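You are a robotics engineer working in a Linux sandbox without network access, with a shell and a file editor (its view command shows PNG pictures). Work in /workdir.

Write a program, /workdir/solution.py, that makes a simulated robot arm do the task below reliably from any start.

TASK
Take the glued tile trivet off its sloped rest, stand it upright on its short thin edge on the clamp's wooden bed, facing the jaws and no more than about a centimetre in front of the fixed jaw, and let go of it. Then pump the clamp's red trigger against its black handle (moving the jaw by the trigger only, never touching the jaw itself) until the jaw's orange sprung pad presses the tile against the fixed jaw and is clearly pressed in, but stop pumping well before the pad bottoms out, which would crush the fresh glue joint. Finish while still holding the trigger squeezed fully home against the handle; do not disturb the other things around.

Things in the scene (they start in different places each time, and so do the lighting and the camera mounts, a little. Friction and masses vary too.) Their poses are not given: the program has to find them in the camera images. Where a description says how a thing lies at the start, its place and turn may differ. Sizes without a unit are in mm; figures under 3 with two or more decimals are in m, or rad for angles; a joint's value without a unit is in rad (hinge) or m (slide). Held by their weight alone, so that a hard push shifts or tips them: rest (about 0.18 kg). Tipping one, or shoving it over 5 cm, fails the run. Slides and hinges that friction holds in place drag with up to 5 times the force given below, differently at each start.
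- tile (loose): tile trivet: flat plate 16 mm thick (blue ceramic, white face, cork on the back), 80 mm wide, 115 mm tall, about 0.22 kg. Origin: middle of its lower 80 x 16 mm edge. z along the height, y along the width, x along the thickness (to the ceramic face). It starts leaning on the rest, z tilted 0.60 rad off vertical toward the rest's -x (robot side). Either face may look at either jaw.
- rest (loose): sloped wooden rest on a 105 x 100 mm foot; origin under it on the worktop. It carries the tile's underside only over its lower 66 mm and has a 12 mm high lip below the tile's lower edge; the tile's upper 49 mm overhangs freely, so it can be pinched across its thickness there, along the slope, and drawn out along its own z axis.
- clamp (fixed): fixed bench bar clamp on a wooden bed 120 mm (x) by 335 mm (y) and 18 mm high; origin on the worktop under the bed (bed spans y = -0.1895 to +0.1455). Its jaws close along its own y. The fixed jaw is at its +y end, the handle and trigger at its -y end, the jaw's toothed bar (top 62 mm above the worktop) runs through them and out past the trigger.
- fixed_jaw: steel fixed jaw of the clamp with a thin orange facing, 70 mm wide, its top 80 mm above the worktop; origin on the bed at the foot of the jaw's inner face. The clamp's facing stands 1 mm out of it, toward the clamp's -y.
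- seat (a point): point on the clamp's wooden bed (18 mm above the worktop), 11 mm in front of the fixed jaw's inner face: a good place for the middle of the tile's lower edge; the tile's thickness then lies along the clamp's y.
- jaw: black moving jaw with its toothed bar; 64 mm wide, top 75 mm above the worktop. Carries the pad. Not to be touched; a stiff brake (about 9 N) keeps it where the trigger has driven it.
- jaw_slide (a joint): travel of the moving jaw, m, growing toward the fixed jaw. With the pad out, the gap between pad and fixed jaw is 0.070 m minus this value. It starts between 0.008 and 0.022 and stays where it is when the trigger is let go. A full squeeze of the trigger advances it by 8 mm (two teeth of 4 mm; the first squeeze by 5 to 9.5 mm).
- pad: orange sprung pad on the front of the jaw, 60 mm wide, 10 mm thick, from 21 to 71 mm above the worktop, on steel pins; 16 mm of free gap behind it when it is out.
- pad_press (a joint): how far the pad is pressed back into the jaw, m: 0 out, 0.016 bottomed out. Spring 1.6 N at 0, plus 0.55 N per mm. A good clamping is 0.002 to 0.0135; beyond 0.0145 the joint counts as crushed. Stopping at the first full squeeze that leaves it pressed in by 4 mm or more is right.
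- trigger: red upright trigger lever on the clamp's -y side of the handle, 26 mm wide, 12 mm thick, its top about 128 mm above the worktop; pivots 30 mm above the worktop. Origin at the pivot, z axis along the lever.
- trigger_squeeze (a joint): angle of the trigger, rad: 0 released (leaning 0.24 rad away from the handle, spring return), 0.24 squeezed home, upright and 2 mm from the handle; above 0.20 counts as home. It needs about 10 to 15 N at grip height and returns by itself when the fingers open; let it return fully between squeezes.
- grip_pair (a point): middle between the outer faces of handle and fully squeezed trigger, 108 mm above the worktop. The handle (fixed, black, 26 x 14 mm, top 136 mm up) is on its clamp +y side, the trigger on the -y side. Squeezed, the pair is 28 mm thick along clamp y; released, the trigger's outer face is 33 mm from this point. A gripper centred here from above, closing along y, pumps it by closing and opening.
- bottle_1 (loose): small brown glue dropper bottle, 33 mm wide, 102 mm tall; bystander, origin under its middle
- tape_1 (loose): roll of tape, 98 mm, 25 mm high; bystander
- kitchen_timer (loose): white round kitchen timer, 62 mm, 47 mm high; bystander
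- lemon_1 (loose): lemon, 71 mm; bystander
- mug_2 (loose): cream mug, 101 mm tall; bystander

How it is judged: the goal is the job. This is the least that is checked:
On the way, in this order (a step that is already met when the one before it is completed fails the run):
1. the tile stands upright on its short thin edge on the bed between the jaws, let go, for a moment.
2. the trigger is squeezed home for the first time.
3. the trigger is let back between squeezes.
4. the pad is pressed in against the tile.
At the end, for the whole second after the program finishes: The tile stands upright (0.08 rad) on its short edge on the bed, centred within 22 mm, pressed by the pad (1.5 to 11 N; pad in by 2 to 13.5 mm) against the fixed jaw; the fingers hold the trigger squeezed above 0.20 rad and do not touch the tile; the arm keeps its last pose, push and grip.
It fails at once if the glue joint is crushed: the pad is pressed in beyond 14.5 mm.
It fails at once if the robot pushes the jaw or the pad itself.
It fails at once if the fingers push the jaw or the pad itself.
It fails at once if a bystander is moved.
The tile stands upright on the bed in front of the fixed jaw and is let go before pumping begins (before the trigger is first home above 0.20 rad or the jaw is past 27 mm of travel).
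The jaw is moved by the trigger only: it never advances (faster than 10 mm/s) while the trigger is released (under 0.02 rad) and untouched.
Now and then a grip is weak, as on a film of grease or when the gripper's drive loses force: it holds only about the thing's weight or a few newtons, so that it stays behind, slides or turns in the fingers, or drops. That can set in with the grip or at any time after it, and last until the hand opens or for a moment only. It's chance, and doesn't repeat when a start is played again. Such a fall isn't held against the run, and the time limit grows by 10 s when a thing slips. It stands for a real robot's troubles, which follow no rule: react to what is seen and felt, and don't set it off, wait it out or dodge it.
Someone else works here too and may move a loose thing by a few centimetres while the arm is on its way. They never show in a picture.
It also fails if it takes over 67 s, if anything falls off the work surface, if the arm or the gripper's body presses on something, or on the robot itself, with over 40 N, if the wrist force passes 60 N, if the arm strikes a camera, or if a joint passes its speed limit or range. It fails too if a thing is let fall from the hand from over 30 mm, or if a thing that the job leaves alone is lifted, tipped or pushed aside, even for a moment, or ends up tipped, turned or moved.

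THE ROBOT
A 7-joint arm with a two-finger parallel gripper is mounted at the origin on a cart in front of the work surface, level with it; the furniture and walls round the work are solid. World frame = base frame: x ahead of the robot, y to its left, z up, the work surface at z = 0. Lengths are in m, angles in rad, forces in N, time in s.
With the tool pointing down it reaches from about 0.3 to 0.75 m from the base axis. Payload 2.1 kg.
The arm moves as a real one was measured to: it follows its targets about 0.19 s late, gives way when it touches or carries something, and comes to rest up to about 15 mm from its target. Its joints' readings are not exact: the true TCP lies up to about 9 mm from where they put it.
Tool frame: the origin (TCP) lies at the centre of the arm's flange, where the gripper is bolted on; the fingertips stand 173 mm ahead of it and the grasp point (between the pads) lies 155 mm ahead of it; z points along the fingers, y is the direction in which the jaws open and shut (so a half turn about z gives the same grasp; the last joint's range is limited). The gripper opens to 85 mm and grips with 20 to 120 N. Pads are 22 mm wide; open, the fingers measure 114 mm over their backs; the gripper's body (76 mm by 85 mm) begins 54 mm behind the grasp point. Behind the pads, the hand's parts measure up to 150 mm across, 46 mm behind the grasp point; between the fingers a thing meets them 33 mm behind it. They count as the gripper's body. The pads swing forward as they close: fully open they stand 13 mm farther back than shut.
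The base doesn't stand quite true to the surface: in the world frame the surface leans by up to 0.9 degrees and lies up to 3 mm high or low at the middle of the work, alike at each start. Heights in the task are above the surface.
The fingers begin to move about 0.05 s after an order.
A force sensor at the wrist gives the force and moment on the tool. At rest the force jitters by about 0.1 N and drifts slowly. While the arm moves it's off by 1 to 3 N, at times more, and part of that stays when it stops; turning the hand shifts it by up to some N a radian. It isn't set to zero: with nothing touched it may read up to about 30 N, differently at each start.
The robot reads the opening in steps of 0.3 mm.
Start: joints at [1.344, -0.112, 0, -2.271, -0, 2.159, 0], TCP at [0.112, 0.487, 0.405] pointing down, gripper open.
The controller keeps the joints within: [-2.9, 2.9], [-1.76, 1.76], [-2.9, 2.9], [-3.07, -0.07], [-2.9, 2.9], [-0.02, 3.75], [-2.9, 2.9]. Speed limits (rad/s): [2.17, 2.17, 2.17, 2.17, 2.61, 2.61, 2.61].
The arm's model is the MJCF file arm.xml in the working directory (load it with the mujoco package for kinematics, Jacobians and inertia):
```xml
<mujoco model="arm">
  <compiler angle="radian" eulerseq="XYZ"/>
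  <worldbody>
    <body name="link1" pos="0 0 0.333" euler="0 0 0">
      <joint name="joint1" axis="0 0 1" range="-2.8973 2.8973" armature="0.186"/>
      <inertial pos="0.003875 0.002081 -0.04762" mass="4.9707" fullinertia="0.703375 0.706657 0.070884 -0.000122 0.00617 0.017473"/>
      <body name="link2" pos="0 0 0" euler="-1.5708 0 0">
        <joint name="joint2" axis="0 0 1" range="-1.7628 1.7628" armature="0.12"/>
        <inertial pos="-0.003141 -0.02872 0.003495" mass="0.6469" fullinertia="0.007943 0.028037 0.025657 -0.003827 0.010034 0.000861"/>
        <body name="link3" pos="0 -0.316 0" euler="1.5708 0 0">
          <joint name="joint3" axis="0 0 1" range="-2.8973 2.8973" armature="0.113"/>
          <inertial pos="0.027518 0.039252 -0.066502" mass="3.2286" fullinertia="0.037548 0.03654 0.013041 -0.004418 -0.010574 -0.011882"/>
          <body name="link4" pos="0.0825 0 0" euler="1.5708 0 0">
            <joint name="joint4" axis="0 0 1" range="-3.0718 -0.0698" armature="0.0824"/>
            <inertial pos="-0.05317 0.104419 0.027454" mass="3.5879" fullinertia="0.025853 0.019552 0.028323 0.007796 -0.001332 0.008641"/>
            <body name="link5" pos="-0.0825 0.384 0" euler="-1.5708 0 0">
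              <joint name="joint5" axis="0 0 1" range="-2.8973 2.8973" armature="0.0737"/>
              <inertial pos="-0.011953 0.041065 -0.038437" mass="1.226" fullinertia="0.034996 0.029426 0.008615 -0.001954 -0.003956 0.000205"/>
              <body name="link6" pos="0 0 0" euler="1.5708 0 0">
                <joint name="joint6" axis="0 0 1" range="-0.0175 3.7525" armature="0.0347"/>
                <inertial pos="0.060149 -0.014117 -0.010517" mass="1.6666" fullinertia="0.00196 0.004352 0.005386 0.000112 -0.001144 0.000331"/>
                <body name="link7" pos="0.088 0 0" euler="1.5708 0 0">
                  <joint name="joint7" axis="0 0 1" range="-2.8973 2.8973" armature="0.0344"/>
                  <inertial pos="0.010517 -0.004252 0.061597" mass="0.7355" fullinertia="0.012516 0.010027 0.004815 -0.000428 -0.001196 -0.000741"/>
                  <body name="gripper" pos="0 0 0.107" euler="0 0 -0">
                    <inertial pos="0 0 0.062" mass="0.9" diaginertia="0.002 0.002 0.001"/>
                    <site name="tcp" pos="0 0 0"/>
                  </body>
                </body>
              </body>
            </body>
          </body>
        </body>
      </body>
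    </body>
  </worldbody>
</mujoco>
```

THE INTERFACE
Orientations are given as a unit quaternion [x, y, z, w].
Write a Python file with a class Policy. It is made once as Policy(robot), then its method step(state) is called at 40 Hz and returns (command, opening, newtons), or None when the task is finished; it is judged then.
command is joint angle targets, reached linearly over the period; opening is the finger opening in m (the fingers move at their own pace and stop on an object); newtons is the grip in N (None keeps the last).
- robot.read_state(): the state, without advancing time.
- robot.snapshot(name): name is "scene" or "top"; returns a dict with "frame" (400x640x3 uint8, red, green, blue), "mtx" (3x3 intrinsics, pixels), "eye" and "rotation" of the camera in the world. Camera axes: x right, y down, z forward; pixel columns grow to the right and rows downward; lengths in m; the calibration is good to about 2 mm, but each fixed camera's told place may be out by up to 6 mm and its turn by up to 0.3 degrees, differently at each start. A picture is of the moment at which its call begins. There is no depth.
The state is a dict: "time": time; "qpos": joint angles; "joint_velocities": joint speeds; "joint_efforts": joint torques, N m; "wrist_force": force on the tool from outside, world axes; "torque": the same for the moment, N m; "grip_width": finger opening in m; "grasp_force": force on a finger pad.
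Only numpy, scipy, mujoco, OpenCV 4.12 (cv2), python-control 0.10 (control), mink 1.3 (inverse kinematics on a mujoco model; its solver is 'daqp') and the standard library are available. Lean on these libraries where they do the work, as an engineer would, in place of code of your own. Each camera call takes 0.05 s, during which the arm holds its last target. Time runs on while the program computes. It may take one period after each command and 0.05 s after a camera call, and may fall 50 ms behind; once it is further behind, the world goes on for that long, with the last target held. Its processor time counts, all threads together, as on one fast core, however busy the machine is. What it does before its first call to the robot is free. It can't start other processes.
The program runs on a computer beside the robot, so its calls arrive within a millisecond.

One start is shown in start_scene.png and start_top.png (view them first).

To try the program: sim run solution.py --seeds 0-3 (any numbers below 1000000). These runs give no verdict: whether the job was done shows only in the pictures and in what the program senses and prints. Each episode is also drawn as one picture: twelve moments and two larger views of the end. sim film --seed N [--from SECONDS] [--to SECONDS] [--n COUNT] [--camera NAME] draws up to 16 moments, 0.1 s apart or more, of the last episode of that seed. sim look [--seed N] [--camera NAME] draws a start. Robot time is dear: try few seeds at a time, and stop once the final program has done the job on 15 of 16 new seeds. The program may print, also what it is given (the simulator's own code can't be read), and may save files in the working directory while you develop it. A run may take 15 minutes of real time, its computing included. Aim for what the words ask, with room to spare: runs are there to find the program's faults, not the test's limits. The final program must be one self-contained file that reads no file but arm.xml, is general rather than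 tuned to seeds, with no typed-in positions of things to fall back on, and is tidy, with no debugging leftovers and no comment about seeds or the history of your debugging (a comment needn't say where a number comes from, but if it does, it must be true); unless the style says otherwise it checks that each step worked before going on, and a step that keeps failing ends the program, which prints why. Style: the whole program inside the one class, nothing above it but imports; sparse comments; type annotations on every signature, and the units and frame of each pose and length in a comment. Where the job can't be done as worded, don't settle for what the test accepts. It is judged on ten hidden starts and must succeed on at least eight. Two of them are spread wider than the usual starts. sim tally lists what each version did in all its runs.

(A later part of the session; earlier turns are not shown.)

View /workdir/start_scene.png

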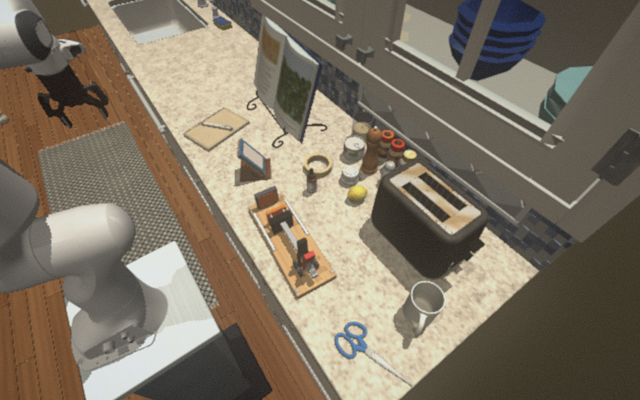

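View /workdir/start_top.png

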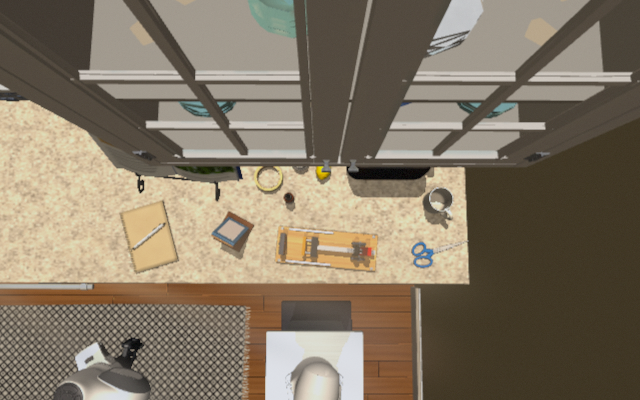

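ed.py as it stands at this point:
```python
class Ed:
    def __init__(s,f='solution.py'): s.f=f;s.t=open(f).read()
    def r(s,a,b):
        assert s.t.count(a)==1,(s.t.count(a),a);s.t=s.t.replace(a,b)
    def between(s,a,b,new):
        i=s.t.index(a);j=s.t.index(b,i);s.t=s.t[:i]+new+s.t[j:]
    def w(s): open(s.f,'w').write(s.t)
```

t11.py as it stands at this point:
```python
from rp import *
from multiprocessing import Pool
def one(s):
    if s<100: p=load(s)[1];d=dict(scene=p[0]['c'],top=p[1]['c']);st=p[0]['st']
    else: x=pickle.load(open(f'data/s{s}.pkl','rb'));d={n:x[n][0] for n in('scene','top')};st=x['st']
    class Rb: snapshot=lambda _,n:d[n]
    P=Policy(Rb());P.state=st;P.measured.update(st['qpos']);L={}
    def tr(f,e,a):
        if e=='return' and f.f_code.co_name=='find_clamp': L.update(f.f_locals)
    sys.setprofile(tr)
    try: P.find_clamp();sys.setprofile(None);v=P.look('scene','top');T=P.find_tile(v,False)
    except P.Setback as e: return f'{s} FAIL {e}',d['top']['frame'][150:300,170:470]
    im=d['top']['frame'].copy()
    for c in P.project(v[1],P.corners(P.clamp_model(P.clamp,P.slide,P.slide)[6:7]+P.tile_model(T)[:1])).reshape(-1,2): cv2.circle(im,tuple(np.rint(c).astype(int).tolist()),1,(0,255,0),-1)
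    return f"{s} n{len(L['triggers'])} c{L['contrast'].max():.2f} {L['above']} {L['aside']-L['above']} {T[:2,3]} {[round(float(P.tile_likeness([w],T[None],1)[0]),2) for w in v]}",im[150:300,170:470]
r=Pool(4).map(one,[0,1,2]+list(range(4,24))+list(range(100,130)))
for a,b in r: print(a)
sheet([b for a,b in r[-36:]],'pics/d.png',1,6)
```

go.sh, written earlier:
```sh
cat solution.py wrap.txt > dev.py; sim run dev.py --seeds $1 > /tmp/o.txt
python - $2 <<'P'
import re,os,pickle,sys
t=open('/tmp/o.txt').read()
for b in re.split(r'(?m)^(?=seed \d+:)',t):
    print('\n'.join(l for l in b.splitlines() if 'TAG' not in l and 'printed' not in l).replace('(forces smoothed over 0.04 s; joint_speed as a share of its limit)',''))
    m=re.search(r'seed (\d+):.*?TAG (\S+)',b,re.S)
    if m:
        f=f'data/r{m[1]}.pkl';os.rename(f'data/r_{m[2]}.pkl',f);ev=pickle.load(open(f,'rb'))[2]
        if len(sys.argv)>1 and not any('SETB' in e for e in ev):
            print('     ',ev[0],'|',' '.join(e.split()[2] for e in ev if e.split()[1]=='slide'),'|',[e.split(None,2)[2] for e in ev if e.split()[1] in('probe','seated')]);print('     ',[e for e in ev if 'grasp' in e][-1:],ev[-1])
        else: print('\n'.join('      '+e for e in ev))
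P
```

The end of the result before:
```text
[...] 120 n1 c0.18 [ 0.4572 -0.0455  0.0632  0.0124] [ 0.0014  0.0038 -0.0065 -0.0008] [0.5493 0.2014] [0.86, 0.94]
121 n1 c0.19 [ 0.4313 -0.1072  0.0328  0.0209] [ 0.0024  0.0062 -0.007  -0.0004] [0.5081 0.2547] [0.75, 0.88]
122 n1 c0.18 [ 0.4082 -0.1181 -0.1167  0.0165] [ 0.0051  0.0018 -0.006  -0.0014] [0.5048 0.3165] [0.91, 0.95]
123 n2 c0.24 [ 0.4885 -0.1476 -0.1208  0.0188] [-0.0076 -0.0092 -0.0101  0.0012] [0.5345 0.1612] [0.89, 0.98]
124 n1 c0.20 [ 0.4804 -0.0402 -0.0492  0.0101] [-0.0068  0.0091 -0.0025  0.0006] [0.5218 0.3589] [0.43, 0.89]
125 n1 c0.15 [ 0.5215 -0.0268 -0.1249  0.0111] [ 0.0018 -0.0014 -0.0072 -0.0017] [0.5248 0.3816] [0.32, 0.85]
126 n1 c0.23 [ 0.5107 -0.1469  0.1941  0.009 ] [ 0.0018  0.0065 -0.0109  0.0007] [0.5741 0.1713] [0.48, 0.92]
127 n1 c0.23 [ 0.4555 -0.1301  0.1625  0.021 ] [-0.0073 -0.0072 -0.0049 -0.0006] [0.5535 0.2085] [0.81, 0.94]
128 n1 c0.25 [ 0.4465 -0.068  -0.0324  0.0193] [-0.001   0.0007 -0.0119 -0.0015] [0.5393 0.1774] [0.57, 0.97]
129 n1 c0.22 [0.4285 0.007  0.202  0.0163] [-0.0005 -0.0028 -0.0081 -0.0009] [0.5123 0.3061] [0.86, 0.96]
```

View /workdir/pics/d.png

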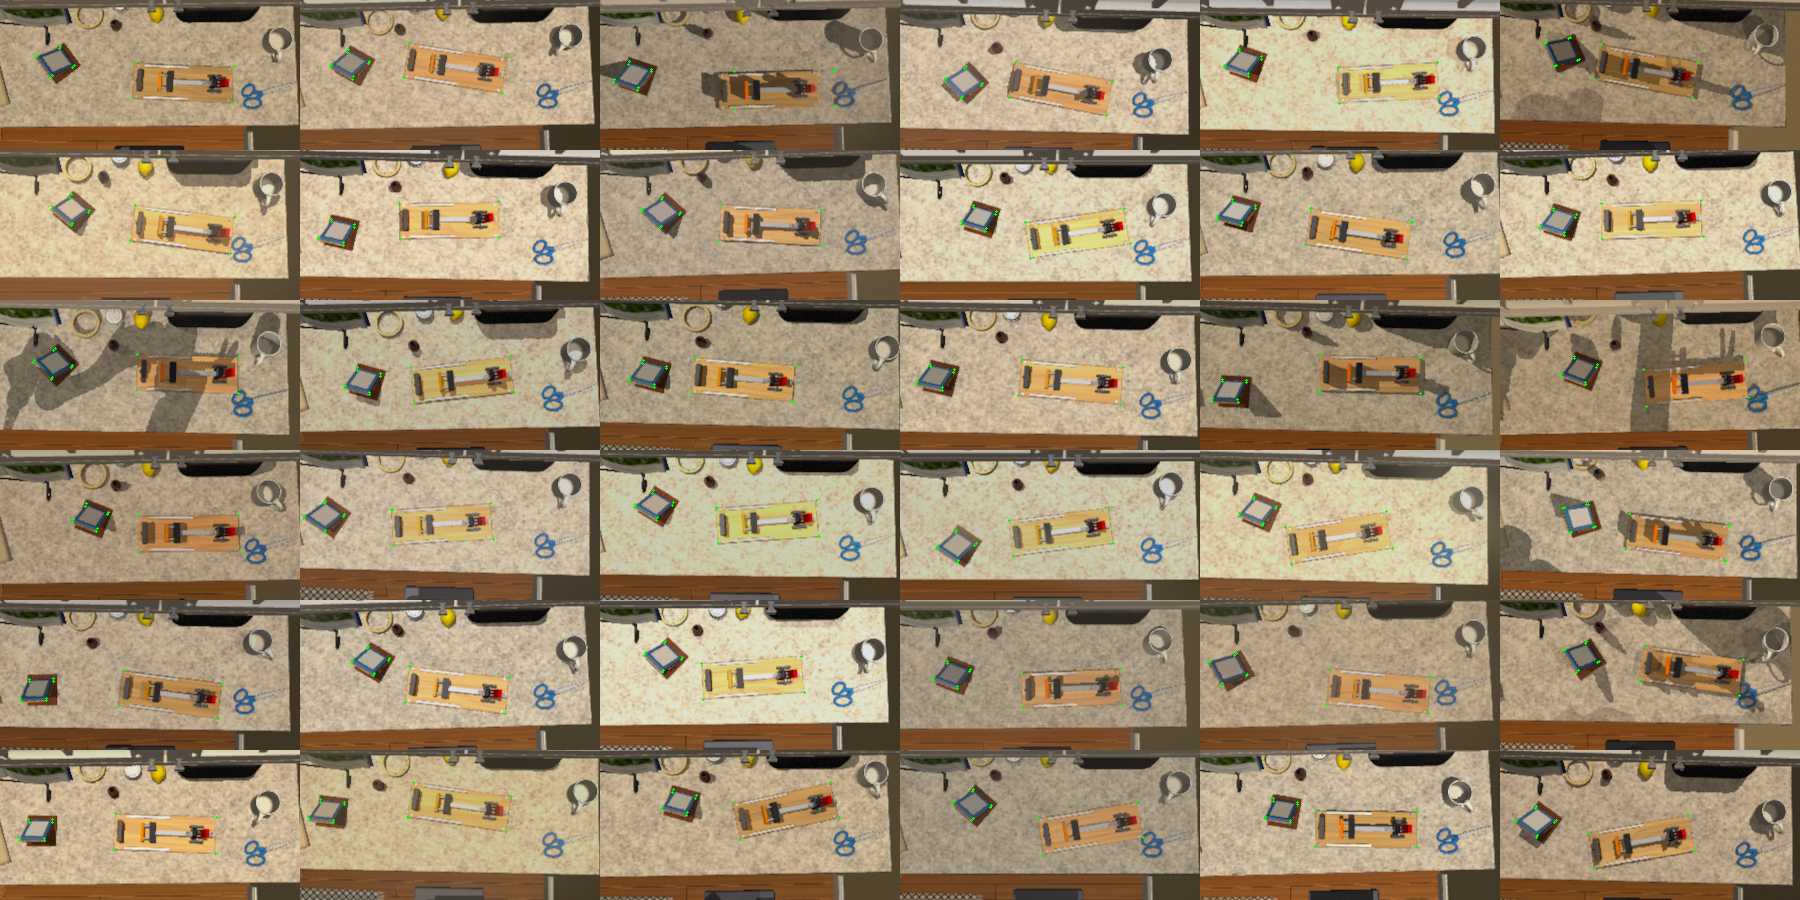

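```bash
cd /workdir; python - <<'E'
from ed import Ed
e=Ed()
e.r("        triggers = self.blobs(top, top.image[..., 0] > 2.2 * top.image[..., 1:].max(axis=2) + 10, 8, 0.11)\n","""        red, green, blue = cv2.split(top.image)
        triggers = self.blobs(top, (red > 2.2 * green + 10) & (np.abs(green - blue) < 0.15 * red), 8, 0.11)
""")
e.r("        bed_sides = [mean([(x, y, 18) for y in range(-170, 140, 20)]) for x in (-42, 42)]","        bed_ends = [mean([(x, y, 18) for y in range(end, end + 50, 5)]) for x in (-42, 42) for end in (-175, 60)]")
e.r("np.min(bed_sides","np.min(bed_ends")
e.w()
e=Ed('t11.py');e.r("{L['above']} {L","alt{L['contrast'][np.abs(np.array(L['guesses'])-L['above'][:3]).max(1)>.25].max():.2f} {L['above']} {L");e.w()
E
OMP_NUM_THREADS=1 python t11.py | cut -c1-56 | paste - - -
for p in "AF 20"; do set -- $p; (echo "KIND='$1'"; cat inj.txt) > i.txt; echo "== $1"; INJ=i.txt bash go.sh $2; done; bash go.sh 117-118;  bash go.sh 125-126
```

```text
0 n1 c0.23 alt0.08 [ 0.4825 -0.1437 -0.0904  0.0096] [-0	1 n1 c0.25 alt0.14 [ 0.4586 -0.06    0.18    0.012 ] [ 0	2 n1 c0.24 alt0.07 [ 0.4665 -0.0309 -0.163   0.0137] [-0
4 n1 c0.15 alt0.09 [ 0.4197 -0.0937 -0.0025  0.0199] [ 0	5 n1 c0.15 alt0.04 [ 0.4927 -0.1423  0.1757  0.0101] [ 0	6 n1 c0.12 alt0.04 [ 0.4187 -0.0498 -0.1541  0.0153] [ 0
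7 n1 c0.20 alt0.08 [ 0.4699 -0.0107 -0.1073  0.0109] [-0	8 n1 c0.13 alt0.09 [ 0.4447 -0.0236  0.1151  0.0101] [ 0	9 n1 c0.17 alt0.08 [0.446  0.0071 0.0446 0.0166] [-0.010
10 n1 c0.20 alt0.06 [ 0.4696 -0.0945 -0.1401  0.0158] [ 	11 n1 c0.24 alt0.04 [ 0.4327 -0.0698 -0.1853  0.0164] [-	12 n1 c0.22 alt0.07 [ 0.4108 -0.0994 -0.1314  0.0093] [-
13 n1 c0.24 alt0.02 [ 0.5104 -0.0364 -0.0968  0.0089] [-	14 n1 c0.23 alt0.12 [ 0.4528 -0.0468  0.1488  0.0168] [ 	15 n1 c0.13 alt0.04 [ 0.4228 -0.0854 -0.1791  0.0157] [ 
16 n1 c0.21 alt0.07 [ 0.4245 -0.0142 -0.0597  0.01  ] [ 	17 n1 c0.20 alt0.10 [ 0.4316  0.0436 -0.0399  0.017 ] [ 	18 n1 c0.23 alt0.12 [ 0.4518 -0.1016 -0.0486  0.0156] [-
19 n1 c0.22 alt0.07 [ 0.5097 -0.0228 -0.1722  0.0136] [-	20 n1 c0.16 alt0.07 [ 0.4209 -0.09    0.0124  0.0122] [ 	21 n1 c0.20 alt0.06 [ 0.4575 -0.0528 -0.1649  0.0219] [-
22 n1 c0.12 alt0.05 [ 0.4672 -0.1367  0.0607  0.0143] [-	23 n1 c0.25 alt0.11 [ 0.4855 -0.0217 -0.1569  0.0086] [-	100 n1 c0.15 alt0.04 [ 0.4669 -0.1476 -0.1197  0.0146] [
101 n1 c0.18 alt0.07 [ 0.5027 -0.0184  0.0376  0.0144] [	102 n1 c0.20 alt0.09 [ 0.4748 -0.0523 -0.0795  0.0185] [	103 n1 c0.14 alt0.06 [ 0.463  -0.1015  0.1446  0.0132] [
104 n1 c0.23 alt0.06 [ 0.4362 -0.0226 -0.1464  0.0178] [	105 n1 c0.13 alt0.07 [ 0.4891  0.011  -0.0008  0.0105] [	106 n1 c0.23 alt0.07 [ 0.4963 -0.1585 -0.0147  0.021 ] [
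107 n1 c0.15 alt0.08 [ 0.4664 -0.0443  0.0945  0.0076] [	108 n1 c0.23 alt0.10 [ 0.4589  0.0198 -0.0584  0.0128] [	109 n1 c0.18 alt0.09 [ 0.4744 -0.0854 -0.0635  0.0164] [
110 n1 c0.23 alt0.03 [ 0.487  -0.0841  0.0052  0.0083] [	111 n1 c0.23 alt0.09 [ 0.4574 -0.1438  0.0589  0.0086] [	112 n1 c0.25 alt0.11 [ 0.4656 -0.1109 -0.0054  0.0115] [
113 n1 c0.14 alt0.08 [0.4699 0.0137 0.0876 0.0123] [-0.0	114 n1 c0.13 alt0.09 [ 0.4739 -0.0683  0.0821  0.0151] [	115 n1 c0.14 alt0.09 [ 0.4577 -0.0397  0.1247  0.014 ] [
116 n1 c0.15 alt0.05 [0.4407 0.0077 0.1788 0.0212] [-0.0	117 n1 c0.23 alt0.09 [ 0.4304 -0.0855 -0.0958  0.01  ] [	118 n1 c0.25 alt0.07 [ 0.42   -0.0878 -0.1137  0.0168] [
119 n1 c0.19 alt0.05 [ 0.435  -0.0412 -0.1432  0.01  ] [	120 n1 c0.18 alt0.11 [ 0.4572 -0.0455  0.0633  0.0124] [	121 n1 c0.19 alt0.11 [ 0.4313 -0.1072  0.0328  0.0209] [
122 n1 c0.18 alt0.04 [ 0.4082 -0.1181 -0.1167  0.0165] [	123 n1 c0.24 alt0.08 [ 0.4885 -0.1476 -0.1208  0.0188] [	124 n1 c0.20 alt0.11 [ 0.4804 -0.0402 -0.0491  0.0101] [
125 n1 c0.15 alt0.00 [ 0.5215 -0.0268 -0.1249  0.0111] [	126 n1 c0.23 alt0.03 [ 0.5107 -0.1469  0.1941  0.009 ] [	127 n1 c0.23 alt0.06 [ 0.4555 -0.1301  0.1625  0.021 ] [
128 n1 c0.25 alt0.11 [ 0.4465 -0.068  -0.0325  0.0192] [	129 n1 c0.22 alt0.10 [0.4285 0.007  0.202  0.0163] [-0.0	
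== AF

seed 20: ran (41.53 s, 2.2 s of it while the program computed)
  peaks : {'wrist_N': 10.66, 'joint_speed': 0.36}
    Gripping again: the grip is weak.
    Clamped: the pad is pressed in by 4.9 mm.
seed 20 drawn, picture: /workdir/pics/film_71_20.png
1 run
      0.0 clamp [ 0.4218 -0.0873] 0.012 slide 12.2
      0.0 tile [0.5049 0.3194 0.019 ] [-0.5321  0.189   0.8253] like 0.84
      3.4 at False 0.08 0.86
      3.6 tile [0.5049 0.3196 0.019 ] [-0.5323  0.1884  0.8253] like 0.85
      5.1 at True 0.85 0.85
      5.1 shift [-0.0051 -0.0001  0.0001]
      7.3 at True 0.74 0.74
      8.5 SETB inject A
      14.8 grasp [-0.      0.003   0.0981] [ 0.      0.0073 -1.    ] shift [-0.0021 -0.0001  0.0024] like 0.88
      17.1 grasp [0.     0.0047 0.0974] [ 0.      0.0068 -1.    ] shift [-0.0002 -0.0001  0.002 ] like 0.81
      18.7 probe True went 12.2
      19.9 grasp [-0.      0.0047  0.0979] [ 0.      0.0047 -1.    ] shift [-0.0002 -0.0004  0.0025] like 0.84
      21.5 probe True went 13.7
      23.2 seated 0.88
      28.6 slide 17.9 w 27.3 f 49 [ 0.006  -0.1218  0.1113]
      30.9 slide 26.0 w 27.3 f 46 [ 0.0009 -0.1217  0.1123]
      33.1 slide 34.1 w 27.3 f 46 [ 0.0001 -0.1217  0.1126]
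      35.4 slide 42.1 w 27.3 f 46 [ 0.0001 -0.1216  0.1126]
      37.7 slide 49.7 w 27.3 f 46 [ 0.0001 -0.1216  0.1126]
      40.0 slide 57.8 w 27.3 f 46 [ 0.0001 -0.1216  0.1126]

seed 117: ran (38.29 s, 2.17 s of it while the program computed)
  peaks : {'wrist_N': 9.99, 'joint_speed': 0.4}
    Clamped: the pad is pressed in by 4.4 mm.
      0.0 clamp [ 0.4288 -0.0895] -0.096 slide 10.0
      0.0 tile [0.4913 0.1828 0.019 ] [-0.1816  0.5346  0.8253] like 0.97
      3.9 at True 0.98 0.98
      3.9 shift [-0.01    0.0064  0.003 ]
      6.4 at True 0.91 0.91
      11.4 grasp [ 0.     -0.0001  0.0965] [ 0.     -0.0209 -0.9998] shift [-0.0047  0.0064 -0.0008] like 0.8
      13.8 grasp [0.     0.002  0.0953] [ 0.     -0.0134 -0.9999] shift [-0.0026  0.0064 -0.0016] like 0.74
      15.6 probe True went 14.3
      16.8 grasp [0.     0.0012 0.0929] [ 0.    -0.008 -1.   ] shift [-0.0039  0.0039  0.0013] like 0.78
      18.4 probe True went 15.6
      20.1 seated 0.81
      25.2 slide 17.3 w 27.3 f 48 [ 0.0053 -0.1219  0.1122]
      27.6 slide 25.4 w 27.3 f 47 [ 0.0021 -0.1219  0.1148]
      29.9 slide 33.6 w 27.3 f 47 [ 0.0003 -0.1219  0.1143]
      32.2 slide 41.4 w 27.3 f 47 [ 0.     -0.1219  0.1145]
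      34.5 slide 49.4 w 27.3 f 47 [-0.     -0.1219  0.1145]
      36.8 slide 57.2 w 27.3 f 48 [-0.     -0.1219  0.1146]
seed 118: ran (39.43 s, 2.18 s of it while the program computed)
  peaks : {'wrist_N': 9.72, 'joint_speed': 0.54}
    Clamped: the pad is pressed in by 7.9 mm.
seed 117 drawn, picture: /workdir/pics/film_73_117.png
seed 118 drawn, picture: /workdir/pics/film_73_118.png
2 run
      0.0 clamp [ 0.4164 -0.0906] -0.113 slide 16.8
      0.0 tile [0.4539 0.3221 0.019 ] [-0.5644 -0.0175  0.8253] like 0.61
      3.4 at True 0.61 0.61
      3.4 shift [-0.0098  0.003  -0.0055]
      5.8 at True 0.51 0.52
      12.1 grasp [0.     0.0008 0.1016] [ 0.      0.0103 -0.9999] shift [-0.008   0.003  -0.0019] like 0.5
      14.4 grasp [0.     0.0017 0.1043] [ 0.      0.0119 -0.9999] shift [-0.0074  0.003  -0.0014] like 0.43
      16.1 probe True went 10.2
      17.3 grasp [0.     0.0017 0.1041] [ 0.      0.0044 -1.    ] shift [-0.0067  0.0038 -0.0021] like 0.48
      19.3 probe True went 15.2
      21.0 seated 0.49
      26.3 slide 20.9 w 27.3 f 48 [ 0.0049 -0.1206  0.1121]
      28.6 slide 29.0 w 27.3 f 46 [ 0.0019 -0.1206  0.1133]
      31.0 slide 37.0 w 27.3 f 46 [ 0.0002 -0.1206  0.1129]
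      33.3 slide 45.0 w 27.3 f 46 [-0.0001 -0.1206  0.113 ]
      35.6 slide 52.9 w 27.3 f 45 [-0.0001 -0.1206  0.113 ]
      37.9 slide 60.7 w 27.3 f 46 [-0.0001 -0.1206  0.113 ]

seed 125: ran (40.63 s, 2.23 s of it while the program computed)
  peaks : {'wrist_N': 10.02, 'joint_speed': 0.49}
    Gripping again: the grip is weak.
    Clamped: the pad is pressed in by 4.5 mm.
      0.0 clamp [ 0.5224 -0.0274] -0.125 slide 11.1
      0.0 tile [0.5248 0.3816 0.019 ] [-0.5626  0.0474  0.8253] like 0.59
      3.6 at True 0.61 0.62
      3.6 shift [-0.009   0.0034 -0.0017]
      6.0 at True 0.53 0.53
      13.6 grasp [0.     0.0048 0.095 ] [ 0.      0.1239 -0.9923] shift [-0.007   0.0034 -0.0022] like 0.27
      15.9 grasp [0.     0.0015 0.0951] [ 0.      0.1603 -0.9871] shift [-0.0087  0.0034 -0.005 ] like 0.23
      17.8 probe True went 11.3
      19.0 grasp [0.     0.0001 0.0901] [ 0.      0.1894 -0.9819] shift [-0.009   0.0029 -0.0055] like 0.24
      20.4 probe True went 12.0
      22.1 seated 0.33
      27.4 slide 17.6 w 27.1 f 48 [ 0.0028 -0.1222  0.1116]
      29.7 slide 25.3 w 27.3 f 47 [-0.0006 -0.1222  0.1132]
      32.1 slide 33.5 w 27.3 f 47 [-0.0019 -0.1222  0.1127]
      34.4 slide 41.5 w 27.3 f 47 [-0.0024 -0.1222  0.1127]
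      36.8 slide 49.4 w 27.3 f 47 [-0.0028 -0.1222  0.1127]
      39.1 slide 57.7 w 27.3 f 47 [-0.003  -0.1222  0.1127]
seed 126: ran (42.9 s, 3.02 s of it while the program computed)
  peaks : {'wrist_N': 9.83, 'joint_speed': 0.39}
    Clamped: the pad is pressed in by 8.8 mm.
seed 125 drawn, picture: /workdir/pics/film_75_125.png
seed 126 drawn, picture: /workdir/pics/film_75_126.png
2 run
      0.0 clamp [ 0.5116 -0.1436] 0.193 slide 9.0
      0.0 tile [0.5741 0.1712 0.019 ] [-0.5432  0.1542  0.8253] like 0.71
      4.3 at True 0.69 0.71
      4.3 shift [-0.0011  0.0053  0.0045]
      6.7 at True 0.63 0.65
      11.9 grasp [0.     0.0017 0.0887] [ 0.      0.0229 -0.9997] shift [-0.0005  0.0053  0.0058] like 0.45
      13.4 grasp [0.     0.0026 0.0877] [ 0.      0.039  -0.9992] shift [-0.0005  0.0053  0.006 ] like 0.43
      15.7 grasp [0.     0.0034 0.0923] [ 0.      0.0411 -0.9992] shift [0.001  0.0053 0.0059] like 0.41
      17.5 probe True went 11.6
      18.8 grasp [0.     0.0044 0.0936] [ 0.      0.0626 -0.998 ] shift [0.0023 0.0058 0.0049] like 0.4
      20.1 probe True went 4.1
      21.8 seated 0.42
      27.1 slide 14.3 w 27.3 f 48 [ 0.0046 -0.1222  0.1081]
      29.5 slide 21.7 w 27.3 f 48 [ 0.0015 -0.1222  0.1092]
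      31.8 slide 29.7 w 27.3 f 48 [ 0.0015 -0.1222  0.1091]
      34.2 slide 37.6 w 27.3 f 48 [ 0.0014 -0.1222  0.1091]
      36.6 slide 45.9 w 27.3 f 48 [ 0.0014 -0.1221  0.1091]
      38.9 slide 53.8 w 27.3 f 47 [ 0.0014 -0.1222  0.1091]
      41.3 slide 61.8 w 27.3 f 48 [ 0.0014 -0.1222  0.1092]
```

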